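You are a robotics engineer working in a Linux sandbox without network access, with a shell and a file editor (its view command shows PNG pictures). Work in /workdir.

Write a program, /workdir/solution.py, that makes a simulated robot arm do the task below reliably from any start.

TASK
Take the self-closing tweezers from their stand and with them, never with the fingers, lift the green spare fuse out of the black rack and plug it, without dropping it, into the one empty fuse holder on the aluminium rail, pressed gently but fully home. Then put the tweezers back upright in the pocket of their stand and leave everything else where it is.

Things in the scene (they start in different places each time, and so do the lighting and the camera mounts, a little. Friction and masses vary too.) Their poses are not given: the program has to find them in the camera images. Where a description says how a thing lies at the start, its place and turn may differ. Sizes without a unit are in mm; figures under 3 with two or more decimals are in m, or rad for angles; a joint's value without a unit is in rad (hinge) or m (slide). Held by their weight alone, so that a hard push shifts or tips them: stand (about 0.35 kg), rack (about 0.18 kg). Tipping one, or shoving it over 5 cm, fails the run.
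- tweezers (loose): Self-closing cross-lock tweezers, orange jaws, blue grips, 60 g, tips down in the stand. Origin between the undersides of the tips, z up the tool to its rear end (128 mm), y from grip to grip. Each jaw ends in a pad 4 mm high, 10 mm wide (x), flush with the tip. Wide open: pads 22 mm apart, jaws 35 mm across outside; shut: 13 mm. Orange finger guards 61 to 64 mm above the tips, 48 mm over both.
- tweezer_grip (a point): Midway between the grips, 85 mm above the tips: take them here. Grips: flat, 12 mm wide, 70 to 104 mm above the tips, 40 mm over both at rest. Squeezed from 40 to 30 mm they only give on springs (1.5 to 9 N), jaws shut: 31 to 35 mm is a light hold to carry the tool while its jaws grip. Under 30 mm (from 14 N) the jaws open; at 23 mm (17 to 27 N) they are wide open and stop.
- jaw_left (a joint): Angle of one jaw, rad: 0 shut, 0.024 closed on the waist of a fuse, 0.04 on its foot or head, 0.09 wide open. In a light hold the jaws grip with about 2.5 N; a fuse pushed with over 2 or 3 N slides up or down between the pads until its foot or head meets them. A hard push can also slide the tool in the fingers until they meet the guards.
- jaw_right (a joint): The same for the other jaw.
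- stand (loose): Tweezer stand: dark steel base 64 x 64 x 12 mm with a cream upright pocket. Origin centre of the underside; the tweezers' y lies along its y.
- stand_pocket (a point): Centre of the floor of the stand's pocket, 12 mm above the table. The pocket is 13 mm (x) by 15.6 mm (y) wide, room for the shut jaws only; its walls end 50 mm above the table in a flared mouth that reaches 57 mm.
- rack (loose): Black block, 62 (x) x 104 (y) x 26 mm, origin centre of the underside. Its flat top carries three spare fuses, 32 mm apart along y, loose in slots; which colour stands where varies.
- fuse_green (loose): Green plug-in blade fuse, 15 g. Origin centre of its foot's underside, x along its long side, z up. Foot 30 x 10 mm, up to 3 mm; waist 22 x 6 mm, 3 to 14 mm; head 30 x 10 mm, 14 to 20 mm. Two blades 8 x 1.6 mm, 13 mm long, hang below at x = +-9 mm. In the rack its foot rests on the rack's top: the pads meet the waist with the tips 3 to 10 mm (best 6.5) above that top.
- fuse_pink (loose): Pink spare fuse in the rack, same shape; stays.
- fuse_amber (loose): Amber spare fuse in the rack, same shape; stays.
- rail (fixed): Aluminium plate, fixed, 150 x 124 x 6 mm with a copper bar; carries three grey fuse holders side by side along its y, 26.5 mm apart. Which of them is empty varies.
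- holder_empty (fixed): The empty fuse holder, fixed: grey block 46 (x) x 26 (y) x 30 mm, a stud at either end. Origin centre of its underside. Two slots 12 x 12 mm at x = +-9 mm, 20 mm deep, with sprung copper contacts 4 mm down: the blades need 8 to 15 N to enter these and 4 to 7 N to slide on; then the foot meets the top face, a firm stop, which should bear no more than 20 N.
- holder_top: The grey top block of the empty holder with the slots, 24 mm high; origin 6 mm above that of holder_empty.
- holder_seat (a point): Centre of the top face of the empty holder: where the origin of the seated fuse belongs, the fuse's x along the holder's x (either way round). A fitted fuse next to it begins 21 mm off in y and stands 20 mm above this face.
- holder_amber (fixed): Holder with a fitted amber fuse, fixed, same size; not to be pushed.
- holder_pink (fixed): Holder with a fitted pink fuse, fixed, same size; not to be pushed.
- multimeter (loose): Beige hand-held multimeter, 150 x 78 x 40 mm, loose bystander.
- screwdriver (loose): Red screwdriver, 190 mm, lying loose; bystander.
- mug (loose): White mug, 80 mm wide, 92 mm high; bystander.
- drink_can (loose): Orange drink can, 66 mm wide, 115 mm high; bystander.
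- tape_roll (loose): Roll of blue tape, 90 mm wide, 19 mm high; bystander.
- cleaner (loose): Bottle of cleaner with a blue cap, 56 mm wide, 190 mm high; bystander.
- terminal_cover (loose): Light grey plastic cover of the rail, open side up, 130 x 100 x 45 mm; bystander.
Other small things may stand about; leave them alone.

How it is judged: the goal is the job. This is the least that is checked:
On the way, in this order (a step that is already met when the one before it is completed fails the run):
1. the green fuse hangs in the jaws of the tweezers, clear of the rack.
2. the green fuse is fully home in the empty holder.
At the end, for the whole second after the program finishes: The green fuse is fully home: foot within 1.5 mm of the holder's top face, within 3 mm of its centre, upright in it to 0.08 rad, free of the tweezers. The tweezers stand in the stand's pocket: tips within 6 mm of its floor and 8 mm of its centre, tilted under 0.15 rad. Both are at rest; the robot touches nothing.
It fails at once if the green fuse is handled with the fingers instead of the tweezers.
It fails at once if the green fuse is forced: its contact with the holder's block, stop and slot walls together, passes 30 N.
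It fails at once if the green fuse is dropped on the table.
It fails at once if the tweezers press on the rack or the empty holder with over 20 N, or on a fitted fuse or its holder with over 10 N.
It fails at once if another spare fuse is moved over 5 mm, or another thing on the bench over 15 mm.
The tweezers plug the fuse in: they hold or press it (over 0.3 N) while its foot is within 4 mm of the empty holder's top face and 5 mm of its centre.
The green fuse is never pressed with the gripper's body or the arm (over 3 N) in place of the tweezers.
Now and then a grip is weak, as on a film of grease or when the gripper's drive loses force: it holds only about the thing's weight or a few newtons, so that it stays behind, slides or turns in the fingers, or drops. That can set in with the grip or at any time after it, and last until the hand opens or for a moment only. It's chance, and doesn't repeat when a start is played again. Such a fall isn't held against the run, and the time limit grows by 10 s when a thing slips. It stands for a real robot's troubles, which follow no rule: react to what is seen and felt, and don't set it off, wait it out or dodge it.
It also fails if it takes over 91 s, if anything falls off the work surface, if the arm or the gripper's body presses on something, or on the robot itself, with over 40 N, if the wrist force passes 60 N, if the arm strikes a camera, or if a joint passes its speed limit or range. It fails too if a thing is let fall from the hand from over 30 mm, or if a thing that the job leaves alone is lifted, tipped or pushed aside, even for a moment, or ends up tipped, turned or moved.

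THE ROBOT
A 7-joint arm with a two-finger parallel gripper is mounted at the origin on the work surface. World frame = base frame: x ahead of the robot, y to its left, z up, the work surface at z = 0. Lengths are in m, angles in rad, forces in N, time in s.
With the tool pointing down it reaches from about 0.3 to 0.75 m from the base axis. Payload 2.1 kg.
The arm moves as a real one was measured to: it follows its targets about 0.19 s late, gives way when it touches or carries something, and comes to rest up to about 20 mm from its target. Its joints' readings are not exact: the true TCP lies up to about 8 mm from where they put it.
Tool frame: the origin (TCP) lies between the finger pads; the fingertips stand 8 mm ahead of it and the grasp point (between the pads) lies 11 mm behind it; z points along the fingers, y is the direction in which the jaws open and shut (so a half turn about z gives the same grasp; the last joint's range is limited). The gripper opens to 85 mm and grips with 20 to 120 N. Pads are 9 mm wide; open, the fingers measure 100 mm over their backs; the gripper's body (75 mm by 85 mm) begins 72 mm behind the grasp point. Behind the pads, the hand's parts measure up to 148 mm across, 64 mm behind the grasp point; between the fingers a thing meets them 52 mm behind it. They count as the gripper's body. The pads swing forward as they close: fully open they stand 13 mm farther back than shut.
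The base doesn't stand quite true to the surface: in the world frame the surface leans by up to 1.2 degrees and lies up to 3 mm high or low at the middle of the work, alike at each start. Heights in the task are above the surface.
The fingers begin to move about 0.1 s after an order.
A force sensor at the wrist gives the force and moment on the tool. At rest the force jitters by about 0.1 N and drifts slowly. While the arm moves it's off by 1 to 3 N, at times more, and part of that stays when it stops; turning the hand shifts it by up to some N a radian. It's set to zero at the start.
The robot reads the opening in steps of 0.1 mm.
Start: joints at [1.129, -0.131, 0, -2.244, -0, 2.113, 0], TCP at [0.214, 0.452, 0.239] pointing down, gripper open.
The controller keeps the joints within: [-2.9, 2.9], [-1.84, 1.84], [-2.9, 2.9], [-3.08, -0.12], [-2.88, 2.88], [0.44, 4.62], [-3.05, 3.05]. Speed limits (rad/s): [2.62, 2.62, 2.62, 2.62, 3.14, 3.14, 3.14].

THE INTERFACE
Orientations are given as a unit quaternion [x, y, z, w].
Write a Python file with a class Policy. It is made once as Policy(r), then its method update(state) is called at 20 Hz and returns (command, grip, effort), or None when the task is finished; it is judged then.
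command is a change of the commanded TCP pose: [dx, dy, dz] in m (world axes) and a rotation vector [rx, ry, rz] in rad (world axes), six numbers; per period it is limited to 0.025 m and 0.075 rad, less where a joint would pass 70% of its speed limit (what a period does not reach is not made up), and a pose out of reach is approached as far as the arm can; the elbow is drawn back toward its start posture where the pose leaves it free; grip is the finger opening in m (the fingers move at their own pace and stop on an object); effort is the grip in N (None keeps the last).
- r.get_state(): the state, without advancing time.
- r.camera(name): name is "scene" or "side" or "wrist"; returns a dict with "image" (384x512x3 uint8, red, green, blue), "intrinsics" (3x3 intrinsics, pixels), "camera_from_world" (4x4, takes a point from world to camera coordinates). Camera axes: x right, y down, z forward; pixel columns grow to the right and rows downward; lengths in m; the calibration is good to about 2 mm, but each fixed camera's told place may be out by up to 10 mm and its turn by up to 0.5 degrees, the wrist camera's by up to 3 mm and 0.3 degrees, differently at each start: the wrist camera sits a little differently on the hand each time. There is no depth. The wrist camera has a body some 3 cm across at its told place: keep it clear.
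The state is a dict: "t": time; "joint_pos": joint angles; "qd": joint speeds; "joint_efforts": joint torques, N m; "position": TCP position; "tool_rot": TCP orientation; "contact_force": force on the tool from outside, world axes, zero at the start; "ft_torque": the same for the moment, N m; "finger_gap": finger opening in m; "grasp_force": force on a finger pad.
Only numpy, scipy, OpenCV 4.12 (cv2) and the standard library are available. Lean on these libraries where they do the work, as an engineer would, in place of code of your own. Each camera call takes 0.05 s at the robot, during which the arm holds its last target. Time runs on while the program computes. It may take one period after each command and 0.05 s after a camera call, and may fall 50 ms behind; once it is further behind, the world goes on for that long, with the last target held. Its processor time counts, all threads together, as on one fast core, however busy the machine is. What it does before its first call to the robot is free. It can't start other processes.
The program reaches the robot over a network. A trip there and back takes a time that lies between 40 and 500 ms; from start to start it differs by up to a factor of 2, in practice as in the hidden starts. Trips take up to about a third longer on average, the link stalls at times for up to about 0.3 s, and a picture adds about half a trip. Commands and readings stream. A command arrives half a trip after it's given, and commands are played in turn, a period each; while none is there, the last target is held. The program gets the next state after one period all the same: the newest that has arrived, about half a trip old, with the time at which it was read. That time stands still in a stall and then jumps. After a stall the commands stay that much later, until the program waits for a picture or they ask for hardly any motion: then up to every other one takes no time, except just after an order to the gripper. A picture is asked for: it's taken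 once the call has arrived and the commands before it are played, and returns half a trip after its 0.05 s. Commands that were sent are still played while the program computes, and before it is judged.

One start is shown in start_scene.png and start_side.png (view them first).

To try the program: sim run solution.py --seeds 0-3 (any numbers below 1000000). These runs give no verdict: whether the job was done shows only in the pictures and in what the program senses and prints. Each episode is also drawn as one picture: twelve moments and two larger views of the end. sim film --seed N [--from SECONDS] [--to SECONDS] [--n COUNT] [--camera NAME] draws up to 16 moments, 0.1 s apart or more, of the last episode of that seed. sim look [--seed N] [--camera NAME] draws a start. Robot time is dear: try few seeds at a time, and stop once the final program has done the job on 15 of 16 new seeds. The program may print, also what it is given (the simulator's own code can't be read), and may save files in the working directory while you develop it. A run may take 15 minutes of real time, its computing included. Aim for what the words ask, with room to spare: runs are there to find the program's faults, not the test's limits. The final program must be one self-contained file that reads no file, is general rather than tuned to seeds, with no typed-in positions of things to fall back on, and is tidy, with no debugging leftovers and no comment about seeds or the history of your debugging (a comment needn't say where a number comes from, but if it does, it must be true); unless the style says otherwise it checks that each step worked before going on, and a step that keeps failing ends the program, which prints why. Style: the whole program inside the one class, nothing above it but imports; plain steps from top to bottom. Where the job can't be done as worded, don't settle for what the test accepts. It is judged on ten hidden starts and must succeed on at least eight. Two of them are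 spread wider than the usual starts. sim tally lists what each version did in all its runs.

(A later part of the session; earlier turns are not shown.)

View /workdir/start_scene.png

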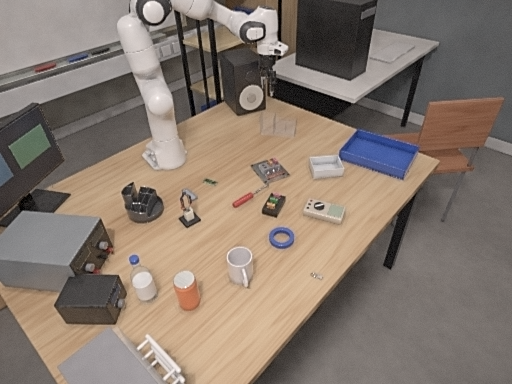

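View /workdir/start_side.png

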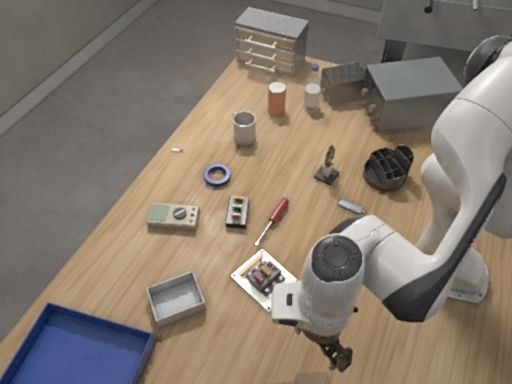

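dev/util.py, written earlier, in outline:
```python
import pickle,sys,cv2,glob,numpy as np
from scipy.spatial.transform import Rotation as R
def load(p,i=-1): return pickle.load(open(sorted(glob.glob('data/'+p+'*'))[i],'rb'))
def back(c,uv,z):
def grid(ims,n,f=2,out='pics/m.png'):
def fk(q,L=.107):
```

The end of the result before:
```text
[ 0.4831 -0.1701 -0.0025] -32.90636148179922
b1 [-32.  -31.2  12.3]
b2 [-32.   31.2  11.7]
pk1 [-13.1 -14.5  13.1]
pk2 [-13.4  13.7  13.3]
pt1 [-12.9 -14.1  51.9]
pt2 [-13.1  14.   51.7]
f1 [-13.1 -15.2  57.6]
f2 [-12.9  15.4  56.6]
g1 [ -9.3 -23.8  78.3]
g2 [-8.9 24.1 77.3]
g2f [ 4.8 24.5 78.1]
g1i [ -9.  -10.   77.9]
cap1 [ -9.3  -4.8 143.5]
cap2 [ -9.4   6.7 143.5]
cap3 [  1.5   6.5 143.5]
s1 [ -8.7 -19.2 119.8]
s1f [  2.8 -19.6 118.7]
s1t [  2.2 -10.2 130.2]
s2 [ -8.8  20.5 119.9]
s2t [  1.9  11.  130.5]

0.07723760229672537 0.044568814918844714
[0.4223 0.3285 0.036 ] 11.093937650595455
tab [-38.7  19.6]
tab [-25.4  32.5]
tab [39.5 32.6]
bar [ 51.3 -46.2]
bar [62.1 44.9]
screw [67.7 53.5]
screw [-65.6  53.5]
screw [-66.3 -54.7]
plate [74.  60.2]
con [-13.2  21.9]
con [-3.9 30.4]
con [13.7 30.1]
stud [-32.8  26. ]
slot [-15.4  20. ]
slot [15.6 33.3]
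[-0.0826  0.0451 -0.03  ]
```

```bash
cd /workdir; cat > dev/core.py <<'E'
import itertools

import cv2
import numpy as np
from scipy.optimize import least_squares
from scipy.spatial.transform import Rotation


class Policy:
    PERIOD = 0.05
    TIPS = 0.074
    OPEN = 0.085
    LINKS = ((0, .333, 0), (0, 0, -1), (0, .316, 1), (.0825, 0, 1), (-.0825, .384, -1), (0, 0, 1), (.088, 0, 1))
    FLANGE = 0.107
    JOINT_STIFFNESS = np.array([40, 30, 50, 25, 35, 25, 10.])
    FLANGE_STIFFNESS = np.array([400, 400, 400, 15, 15, 15.])
    JOINT_FRICTION = np.array([.9, .95, .85, .85, .68, .6, .47])
    JOINT_SAG = np.array([0, -1.2, 0, .6, 0, 0, 0])
    CONTRAST = {
        "dark": (-.7, -.3, 0), "cream": (.1, .4, .5), "metal": (-1.2, -.3, 1.5), "green": (-1, 1.3, -.3),
        "pink": (1.2, -1.5, .3), "amber": (.6, .3, -.9), "orange": (1.3, -1.7, .1), "blue": (-1.1, -.2, 1.3)}

    def __init__(self, r):
        cv2.setNumThreads(1)
        self.r = r
        self.state = r.get_state()
        self.tool_from_hand = self.pose([0, 0, self.TIPS], [np.pi, 0, 0])
        self.sent = self.hand() @ np.linalg.inv(self.tool_from_hand)
        self.path = [self.hand()] * 12
        self.trim, self.sliding = np.zeros(6), np.zeros(7)
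        self.gap = self.OPEN
        self.steps = self.job()

    def update(self, state):
        self.state = state
        try:
            return next(self.steps, None)
        except RuntimeError as reason:
            print(f"Stopped at {state['t']:.1f} s: {reason}")
            return None

    @staticmethod
    def pose(place=(0, 0, 0), turn=(0, 0, 0)):
        pose = np.eye(4)
        pose[:3, :3], pose[:3, 3] = Rotation.from_rotvec(turn).as_matrix(), place
        return pose

    @staticmethod
    def between(start, end):
        return np.r_[end[:3, 3] - start[:3, 3], Rotation.from_matrix(end[:3, :3] @ start[:3, :3].T).as_rotvec()]

    @staticmethod
    def shifted(pose, change):
        moved = Policy.pose(pose[:3, 3] + change[:3], change[3:])
        moved[:3, :3] = moved[:3, :3] @ pose[:3, :3]
        return moved

    def hand(self):
        return self.pose(self.state["position"], Rotation.from_quat(self.state["tool_rot"]).as_rotvec()) @ self.tool_from_hand

    def jacobians(self):
        frame, frames = np.eye(4), []
        for (a, d, twist), angle in zip(self.LINKS, self.state["joint_pos"]):
            c, s, ct = np.cos(angle), np.sin(angle), 1 - abs(twist)
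            frame = frame @ [[c, -s, 0, a], [s * ct, c * ct, -twist, -d * twist], [s * twist, c * twist, ct, d * ct], [0, 0, 0, 1]]
            frames.append(frame)
        axes, origins = np.array(frames)[:, :3, 2], np.array(frames)[:, :3, 3]
        return [np.c_[np.cross(axes, point - origins), axes].T
                for point in (self.hand()[:3, 3], origins[-1] + self.FLANGE * axes[-1])]

    def drive(self, goal, push=0.0):
        self.path = self.path[1:] + [goal]
        hand = self.hand()
        due = min(self.path[:-5], key=lambda p: np.linalg.norm(p[:3, 3] - hand[:3, 3]))
        error, ahead = self.between(hand, due), self.between(due, goal)
        tips, flange = self.jacobians()
        inverse = np.linalg.pinv(tips)
        elbow_drift = self.state["qd"] - inverse @ tips @ self.state["qd"]
        wanted = inverse @ (ahead + error * np.repeat([1, .55], 3)) + .9 * elbow_drift
        self.sliding += .6 * (np.clip(wanted / .002, -1, 1) - self.sliding)
        calm = 1 / (1 + (np.linalg.norm(ahead[:3]) / .015) ** 2)
        limit = np.repeat([.004, .02], 3)
        self.trim += self.PERIOD * calm * np.repeat([.45, .22], 3) * np.clip(error, -limit, limit)
        torque = self.JOINT_FRICTION * self.sliding + self.JOINT_SAG - push * tips[2]
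        stiffness = flange.T * self.FLANGE_STIFFNESS @ flange + np.diag(self.JOINT_STIFFNESS)
        target = self.shifted(goal, self.trim + tips @ np.linalg.solve(stiffness, torque))
        command = self.between(self.sent, target @ np.linalg.inv(self.tool_from_hand))
        command /= max(1, np.linalg.norm(command[:3]) / .024, np.linalg.norm(command[3:]) / .07)
        self.sent = self.shifted(self.sent, command)
        return command, self.gap, 45

    def move(self, goal, speed=0.25):
        start = self.path[-1]
        change = self.between(start, goal)
        way, turn = np.linalg.norm(change[:3]), np.linalg.norm(change[3:])
        seconds = max(1.5 * way / speed, 2.2 * np.sqrt(way), 1.5 * turn / 1.0, 0.2)
        for u in np.linspace(0, 1, int(seconds / self.PERIOD) + 1)[1:]:
            yield self.drive(self.shifted(start, change * u * u * (3 - 2 * u)))

    def pause(self, seconds):
        for _ in range(round(seconds / self.PERIOD)):
            yield self.drive(self.path[-1])

    @staticmethod
    def box(colour, x, y, z):
        spans = [(-s, s) if np.isscalar(s) else s for s in (x, y, z)]
        return colour, np.array(list(itertools.product(*spans))) / 1000

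    @staticmethod
    def project(view, pose, points):
        matrix = view["intrinsics"] @ (view["camera_from_world"] @ pose)[:3]
        pixels = points @ matrix[:, :3].T + matrix[:, 3]
        return pixels[:, :2] / pixels[:, 2:]

    def outline(self, view, pose, parts, covers=()):
        drawn = [(colour, corners, self.project(view, pose, corners)) for colour, corners in parts]
        drawn += [(None, corners, self.project(view, at, corners)) for at, model in covers for _, corners in model]
        labels = np.full(view["image"].shape[:2], -1, np.int16)
        points, normals, owners = [], [], []
        for index, (colour, corners, pixels) in enumerate(drawn):
            hull = cv2.convexHull(pixels.astype(np.float32))[:, 0] if colour is None else None
            ring = cv2.convexHull(pixels.astype(np.float32), returnPoints=False)[:, 0]
            cv2.fillConvexPoly(labels, np.round(pixels[ring] * 16).astype(np.int32), index, shift=4)
            for a, b in zip(ring, np.roll(ring, -1)) if colour else ():
                along = pixels[b] - pixels[a]
                length = np.hypot(*along)
                if length > 4:
                    u = np.linspace(1.5, length - 1.5, int(min(length / 2.5, 24)) + 1) / length
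                    points.append(corners[a] + u[:, None] * (corners[b] - corners[a]))
                    normals += [[along[1] / length, -along[0] / length]] * len(u)
                    owners += [index] * len(u)
        points, normals, owners = np.concatenate(points), np.array(normals), np.array(owners)
        pixels = self.project(view, pose, points)
        size = np.array(labels.shape[::-1])
        inner, outer = (labels[tuple(np.clip(np.round(pixels + k * normals), 0, size - 1).astype(int).T[::-1])] for k in (-1.5, 2.5))
        colours = np.array([str(part[0]) for part in drawn] + [""])
        seen = (colours[inner] == colours[owners]) & (outer < owners) & (colours[outer] != colours[owners])
        seen &= np.all((pixels > 5) & (pixels < size - 6), axis=1)
        return points[seen], normals[seen], colours[owners[seen]]

    def edges(self, view, pixels, normals, colours, reach):
        offsets = np.arange(-reach - 1, reach + 1.1, .5)
        probes = (pixels[:, None] + offsets[:, None] * normals[:, None]).astype(np.float32)
        profile = cv2.remap(view["smooth"], probes, None, cv2.INTER_LINEAR, borderMode=cv2.BORDER_REPLICATE)
        profile = np.einsum("nkc,nc->nk", profile, np.array([self.CONTRAST[c] for c in colours]))
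        fall = profile[:, :-2] - profile[:, 2:]
        peak = (fall[:, 1:-1] >= fall[:, :-2]) & (fall[:, 1:-1] > fall[:, 2:])
        merit = fall[:, 1:-1] * peak / (1 + (offsets[2:-2] / reach) ** 2)
        best, rows = merit.argmax(axis=1), np.arange(len(pixels))
        before, top, after = (fall[rows, best + k] for k in range(3))
        shift = offsets[best + 2] + .25 * (before - after) / np.minimum(before - 2 * top + after, -1e-6)
        return shift, peak[rows, best] & (top > 3)

    def fit(self, view, guess, parts, spread, covers=(), reaches=(8, 4, 2)):
        change, spread = np.zeros(6), np.array(spread)
        def moved(x):
            return guess @ self.pose(x[:3] * spread[:3], x[3:] * spread[3:])
        for reach in reaches:
            points, normals, colours = self.outline(view, moved(change), parts, covers)
            if len(points) < 8:
                return guess, 0.0
            pixels = self.project(view, moved(change), points)
            shift, found = self.edges(view, pixels, normals, colours, reach)
            def misses(x):
                return (np.sum((self.project(view, moved(x), points) - pixels) * normals, axis=1) - shift)[found]
            def costs(x):
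                miss = misses(x)
                return np.r_[miss / np.hypot(1, miss / (.3 * reach)), x]
            change = least_squares(costs, change, method="lm", xtol=1e-3, ftol=1e-4, max_nfev=70).x
        return moved(change), np.sum(np.abs(misses(change)) < 1) / len(points)
E
cat dev/core.py - > dev/probe4.py <<'E'

    def job(s):
        import pickle,time
        s.log=[];s.pics=[]
        for c in s.run():
            s.log.append(dict(s.state,goal=s.path[-1],hand=s.hand(),sent=s.sent,grip=s.gap)); yield c
        pickle.dump((s.log,s.pics),open('data/p4_%d.pkl'%int(time.time()*1000),'wb'))
    def snap(s):
        c=s.r.camera('wrist'); s.pics.append(('wrist',c,s.r.get_state())); print(round(s.state['t'],2),(s.between(s.hand(),s.path[-1])*1e3).round(1),s.state['finger_gap'],s.state['grasp_force'],s.state['contact_force'].round(1))
    def run(s):
        P=lambda x,y,z,a:s.pose([x,y,z],[0,0,np.radians(a)])
        s.snap()
        yield from s.move(P(.481,-.1687,.12,-32.9)); yield from s.pause(1); s.snap()
        yield from s.move(P(.481,-.1687,.07,-32.9)); yield from s.pause(.8); s.snap()
        s.gap=.055
        yield from s.move(P(.481,-.1687,.013,-32.9),.06); yield from s.pause(1); s.snap()
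        s.gap=.0325; yield from s.pause(1); s.snap()
        yield from s.move(P(.481,-.1687,.10,-32.9),.08); yield from s.pause(.5); s.snap()
        yield from s.move(P(.55,-.1,.10,-28)); yield from s.pause(.5); s.snap()
        for g in (.029,.026,.022):
            s.gap=g; yield from s.pause(.8); s.snap()
        yield from s.move(P(.612,-.049,.06,-28)); yield from s.pause(1); s.snap()
        s.gap=.0325
        yield from s.move(P(.612,-.049,.12,-28))
        yield from s.move(P(.418,.354,.12,11))
        yield from s.move(P(.418,.354,.06,11)); yield from s.pause(1); s.snap()
        yield from s.move(P(.418,.354,.12,11))
        yield from s.move(P(.481,-.1687,.12,-32.9))
        yield from s.move(P(.481,-.1687,.068,-32.9)); yield from s.pause(1); s.snap()
E
sim run dev/probe4.py --seeds 0; python3 -c "
import sys;sys.path.insert(0,'dev')
from util import *
log,p=load('p4')
grid([c['image'][90:384,100:360] for n,c,s in p[1:]],4,2)
"
```

View /workdir/pics/m.png

```text
seed 0: ran (31.29 s)
  peaks (forces smoothed over 0.04 s; joint_speed as a share of its limit): {'wrist_N': 3.77, 'joint_speed': 0.19}
  printed:
    0.0 [0. 0. 0. 0. 0. 0.] 0.08538699999999999 0.0 [0. 0. 0.]
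    5.21 [-1.1  0.1 -0.3  4.4  7.4 -0.6] 0.084975 0.0 [ 3.4 -6.5 -0.2]
    6.67 [-2.4  0.6  1.3  4.5  4.7  4.1] 0.084975 0.0 [ 3.7 -6.2  0.1]
    9.28 [-0.3 -0.4 -0.9  1.1  2.1  3.5] 0.055001999999999995 0.0 [ 3.6 -6.5  0.1]
    10.5 [-1.   0.2 -1.3 -0.4  3.9  4.1] 0.032651 6.675556898117065 [ 3.5 -6.7  1.9]
    12.81 [-1.2 -1.1  1.1 -3.5  4.7 -2.5] 0.032651 6.6913676261901855 [ 4.1 -5.9 -0.7]
    14.18 [-0.7 -3.7  2.8 -3.   2.9 -2.9] 0.032651 6.691832989454269 [ 3.7 -5.7 -0.5]
    15.2 [-0.5  0.   1.8 -1.9  2.6  2.8] 0.029252 10.363247394561768 [ 3.5 -6.  -0.5]
    16.22 [-0.4  0.1  1.5 -1.9  1.8  3. ] 0.026470999999999998 23.157259061986224 [ 3.6 -5.8 -0.6]
    17.23 [-0.2  0.2  1.2 -1.3  1.4  2.9] 0.02266 29.97224165017542 [ 3.8 -6.1 -0.6]
    19.09 [-1.   0.5  0.8 -2.   1.4 -0.1] 0.02266 29.961741140105005 [ 3.9 -6.3 -0.9]
    23.95 [ 0.6  0.3  3.2 -0.7 -3.6 -2.6] 0.032548 6.768157705664635 [ 4.  -2.6 -1. ]
    29.51 [ 1.4  1.   1.7  4.1 -5.5  1.1] 0.032548 6.767809689044952 [ 3.4 -6.  -1. ]
seed 0 drawn, picture: /workdir/pics/film_11_0.png
1 run
```

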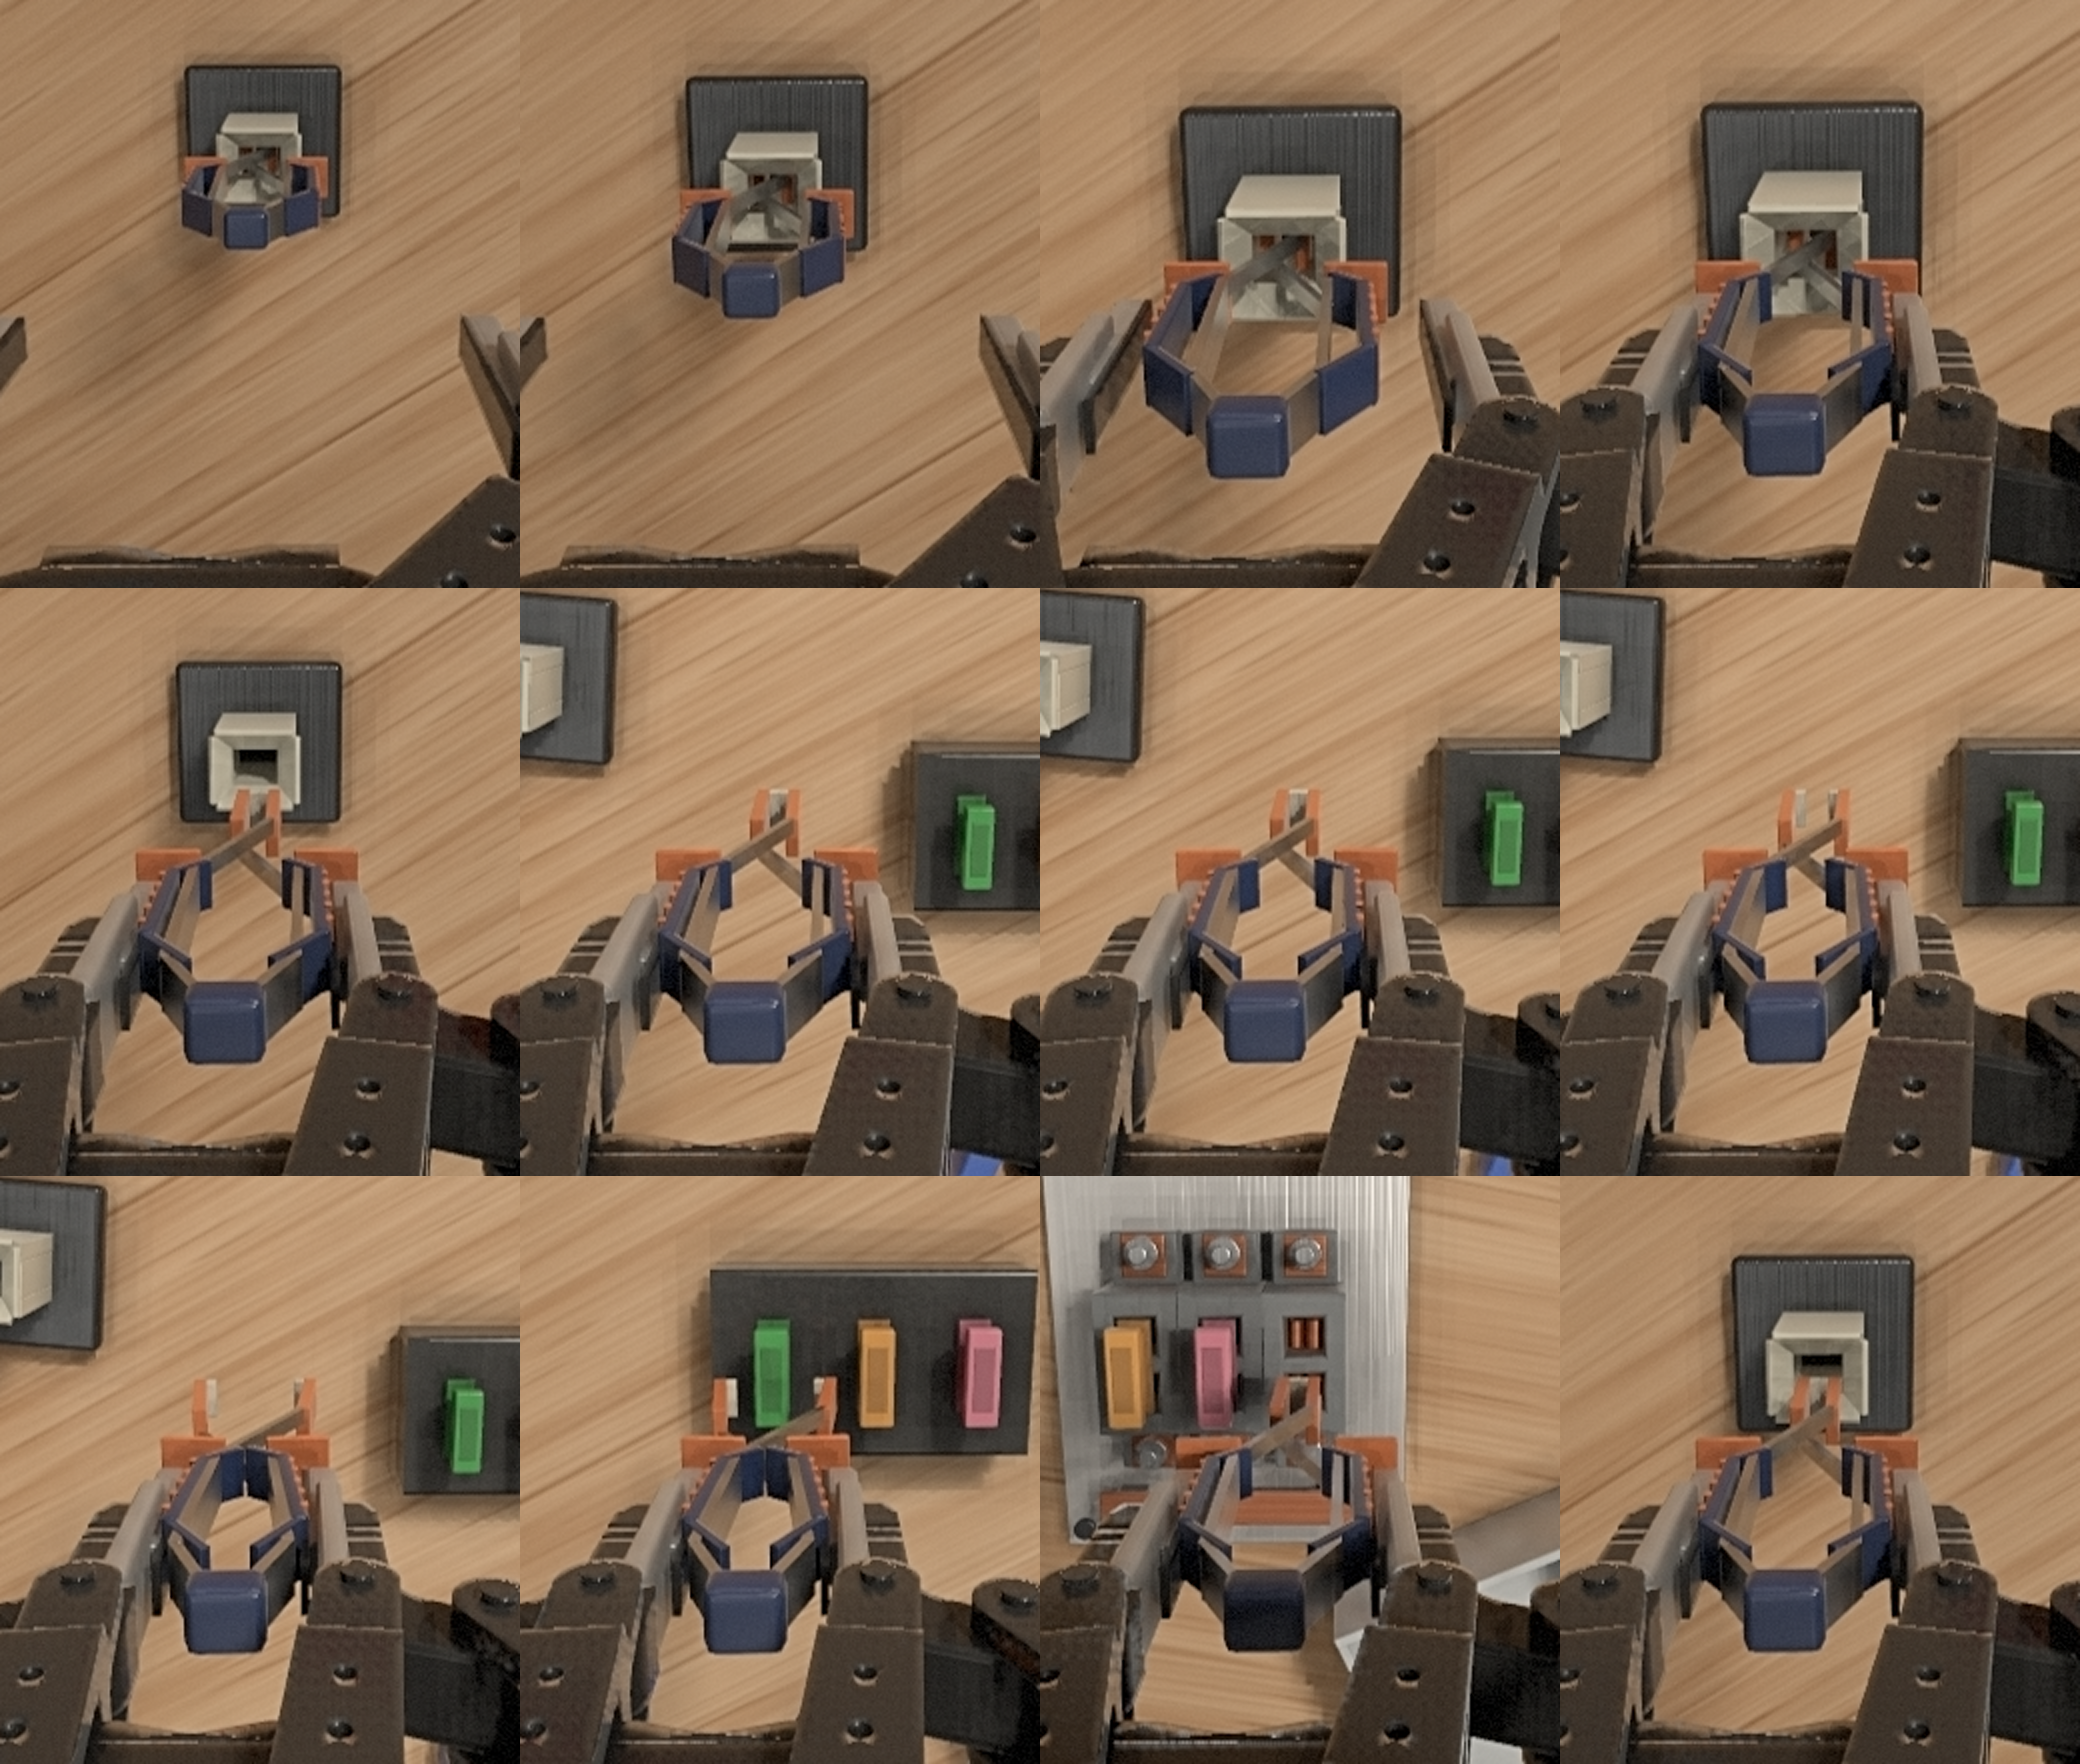

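```bash
cd /workdir; cat > dev/id2.py <<'E'
import sys;sys.path.insert(0,'dev')
from util import *
def greg(q):
    T=np.eye(4);Z=[];O=[];Y=np.zeros((7,28))
    for k,((a,d,al),t) in enumerate(zip(DH,q)):
        ca,sa=(1,0) if al==0 else (0,al); c,s=np.cos(t),np.sin(t)
        T=T@np.array([[c,-s,0,a],[s*ca,c*ca,-sa,-d*sa],[s*sa,c*sa,ca,d*ca],[0,0,0,1]])
        Z.append(T[:3,2]);O.append(T[:3,3])
        Y[:k+1,4*k]=np.cross(Z,T[:3,3]-np.array(O))[:,2]
        for i in range(3): Y[:k+1,4*k+1+i]=np.cross(Z,T[:3,i])[:,2]
    return Y*9.81
for f in sys.argv[1:]:
    log=pickle.load(open(f,'rb'))[0]
    q=np.array([s['joint_pos'] for s in log]);qd=np.array([s['qd'] for s in log]);tau=np.array([s['joint_efforts'] for s in log])
    acc=np.gradient(qd,axis=0)/.05; A=[];b=[];n=np.zeros(7)
    for i in range(len(log)):
        if abs(acc[i]).max()>.25: continue
        Y=greg(q[i])
        for j in range(7):
            if abs(qd[i,j])>.004: A.append(np.r_[Y[j],np.eye(7)[j]*np.sign(qd[i,j]),np.eye(7)[j]*qd[i,j],np.eye(7)[j]]); b.append(tau[i,j]); n[j]+=1
    A=np.array(A);b=np.array(b);x=np.linalg.solve(A.T@A+1e-3*np.eye(49),A.T@b); print(x[28:35].round(2),x[35:42].round(1),x[42:].round(2),(A@x-b).std().round(3))
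E
python3 dev/id2.py data/p2* data/p4*; python3 -c "
import sys;sys.path.insert(0,'dev')
from util import *
log,p=load('p4')
t=[s['t'] for s in log]
C=[('e%d'%j,t,np.clip([(s['goal']-s['hand'])[j,3]*1e3 for s in log],-5,5)) for j in range(3)]
C+=[('f',t,[s['contact_force'] for s in log]),('gap',t,[s['finger_gap'] for s in log]),('z',t,[s['goal'][2,3] for s in log])]
plot(C,1,1800,190)
"
```

View /workdir/pics/p.png

```text
[0.89 1.12 0.84 0.99 0.8  0.53 0.53] [-3.   0.4 -4.3  0.1 -3.8  0.6 -0.1] [-0.22 -8.28  0.5   6.26 -0.71 12.19 -0.01] 0.186
[1.02 0.88 0.9  0.9  0.7  0.59 0.55] [-1.3  1.2 -2.7  0.3  1.6  0.9  0.1] [-0.1   0.98  0.53 -5.73 -0.04 10.33  0.01] 0.2
```

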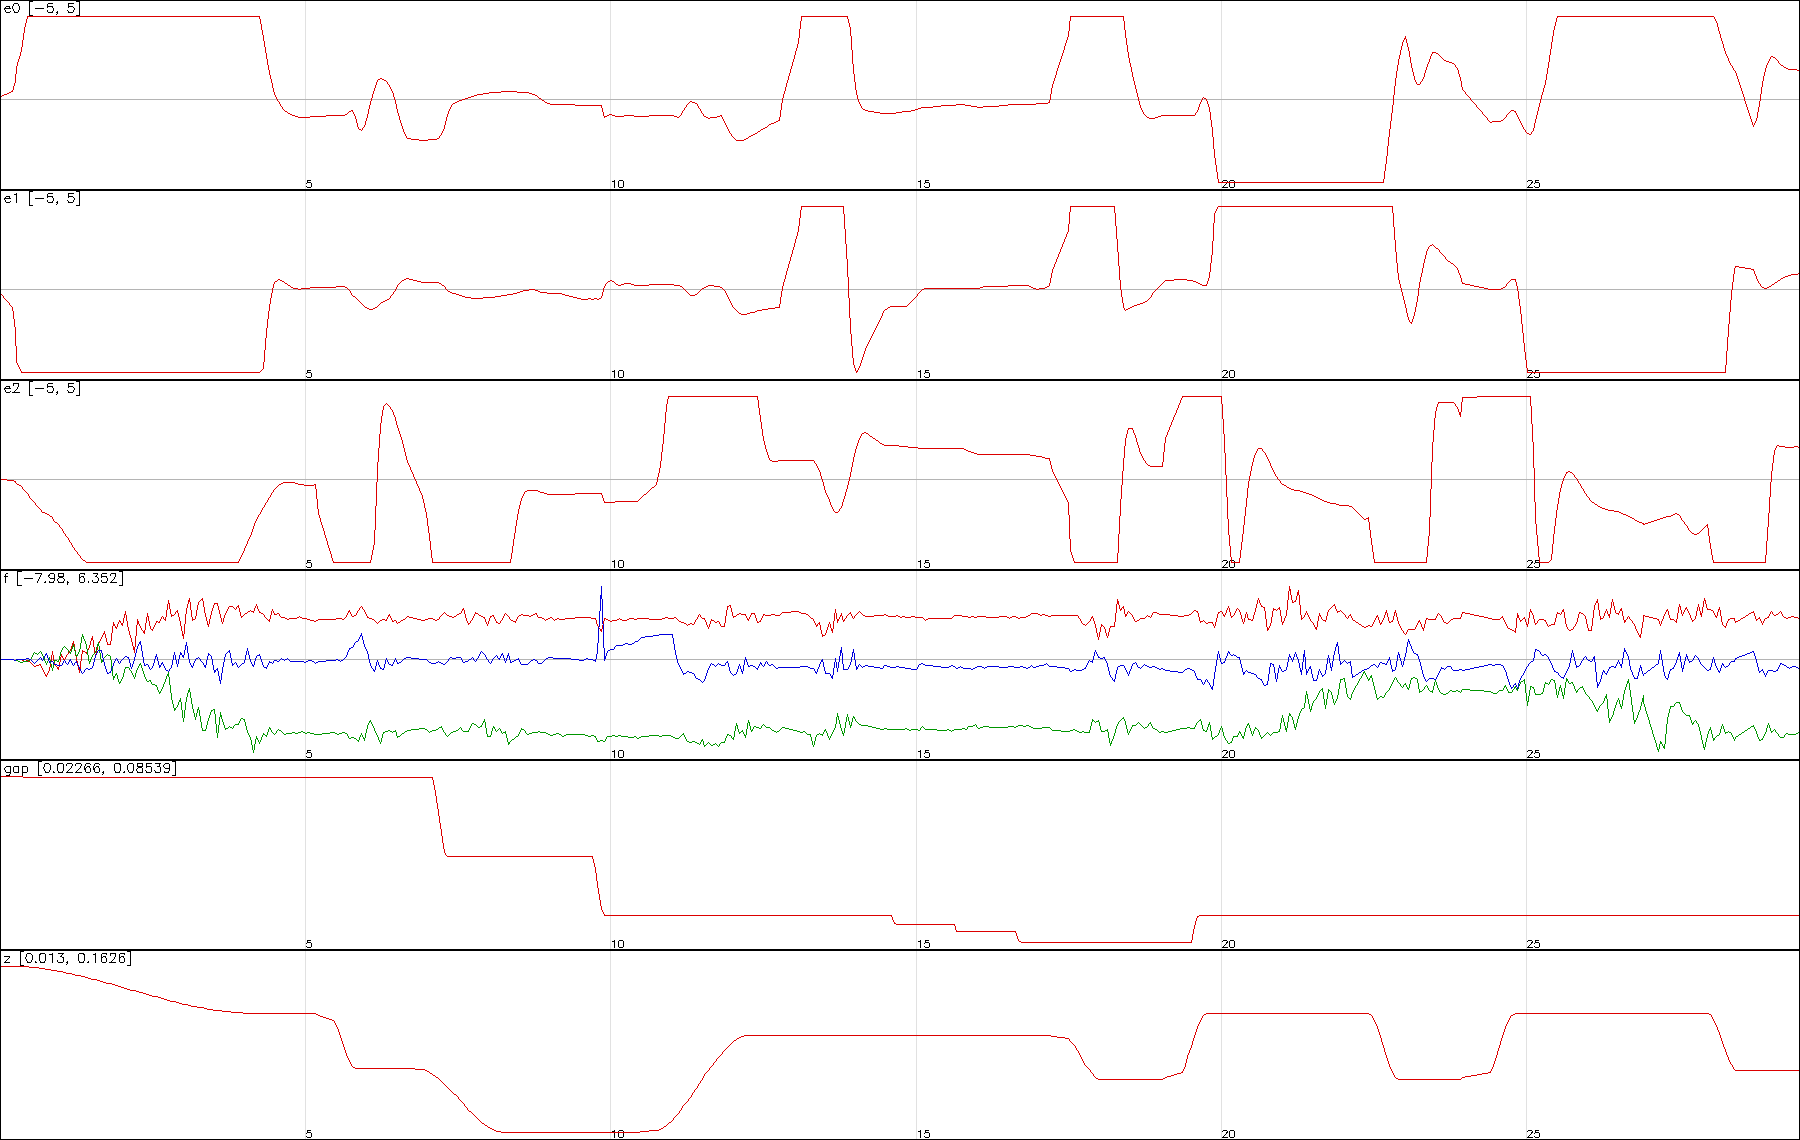

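```bash
cd /workdir; python3 -c "
import sys;sys.path.insert(0,'dev')
from util import *
log,p=load('p4')
grid([p[i][1]['image'][180:340,160:290] for i in (6,9)],2,8)
grid([p[0][1]['image'][235:340,30:135],p[0][1]['image'][235:340,310:415]],2,8,'pics/m2.png')
"
```

View /workdir/pics/m.png

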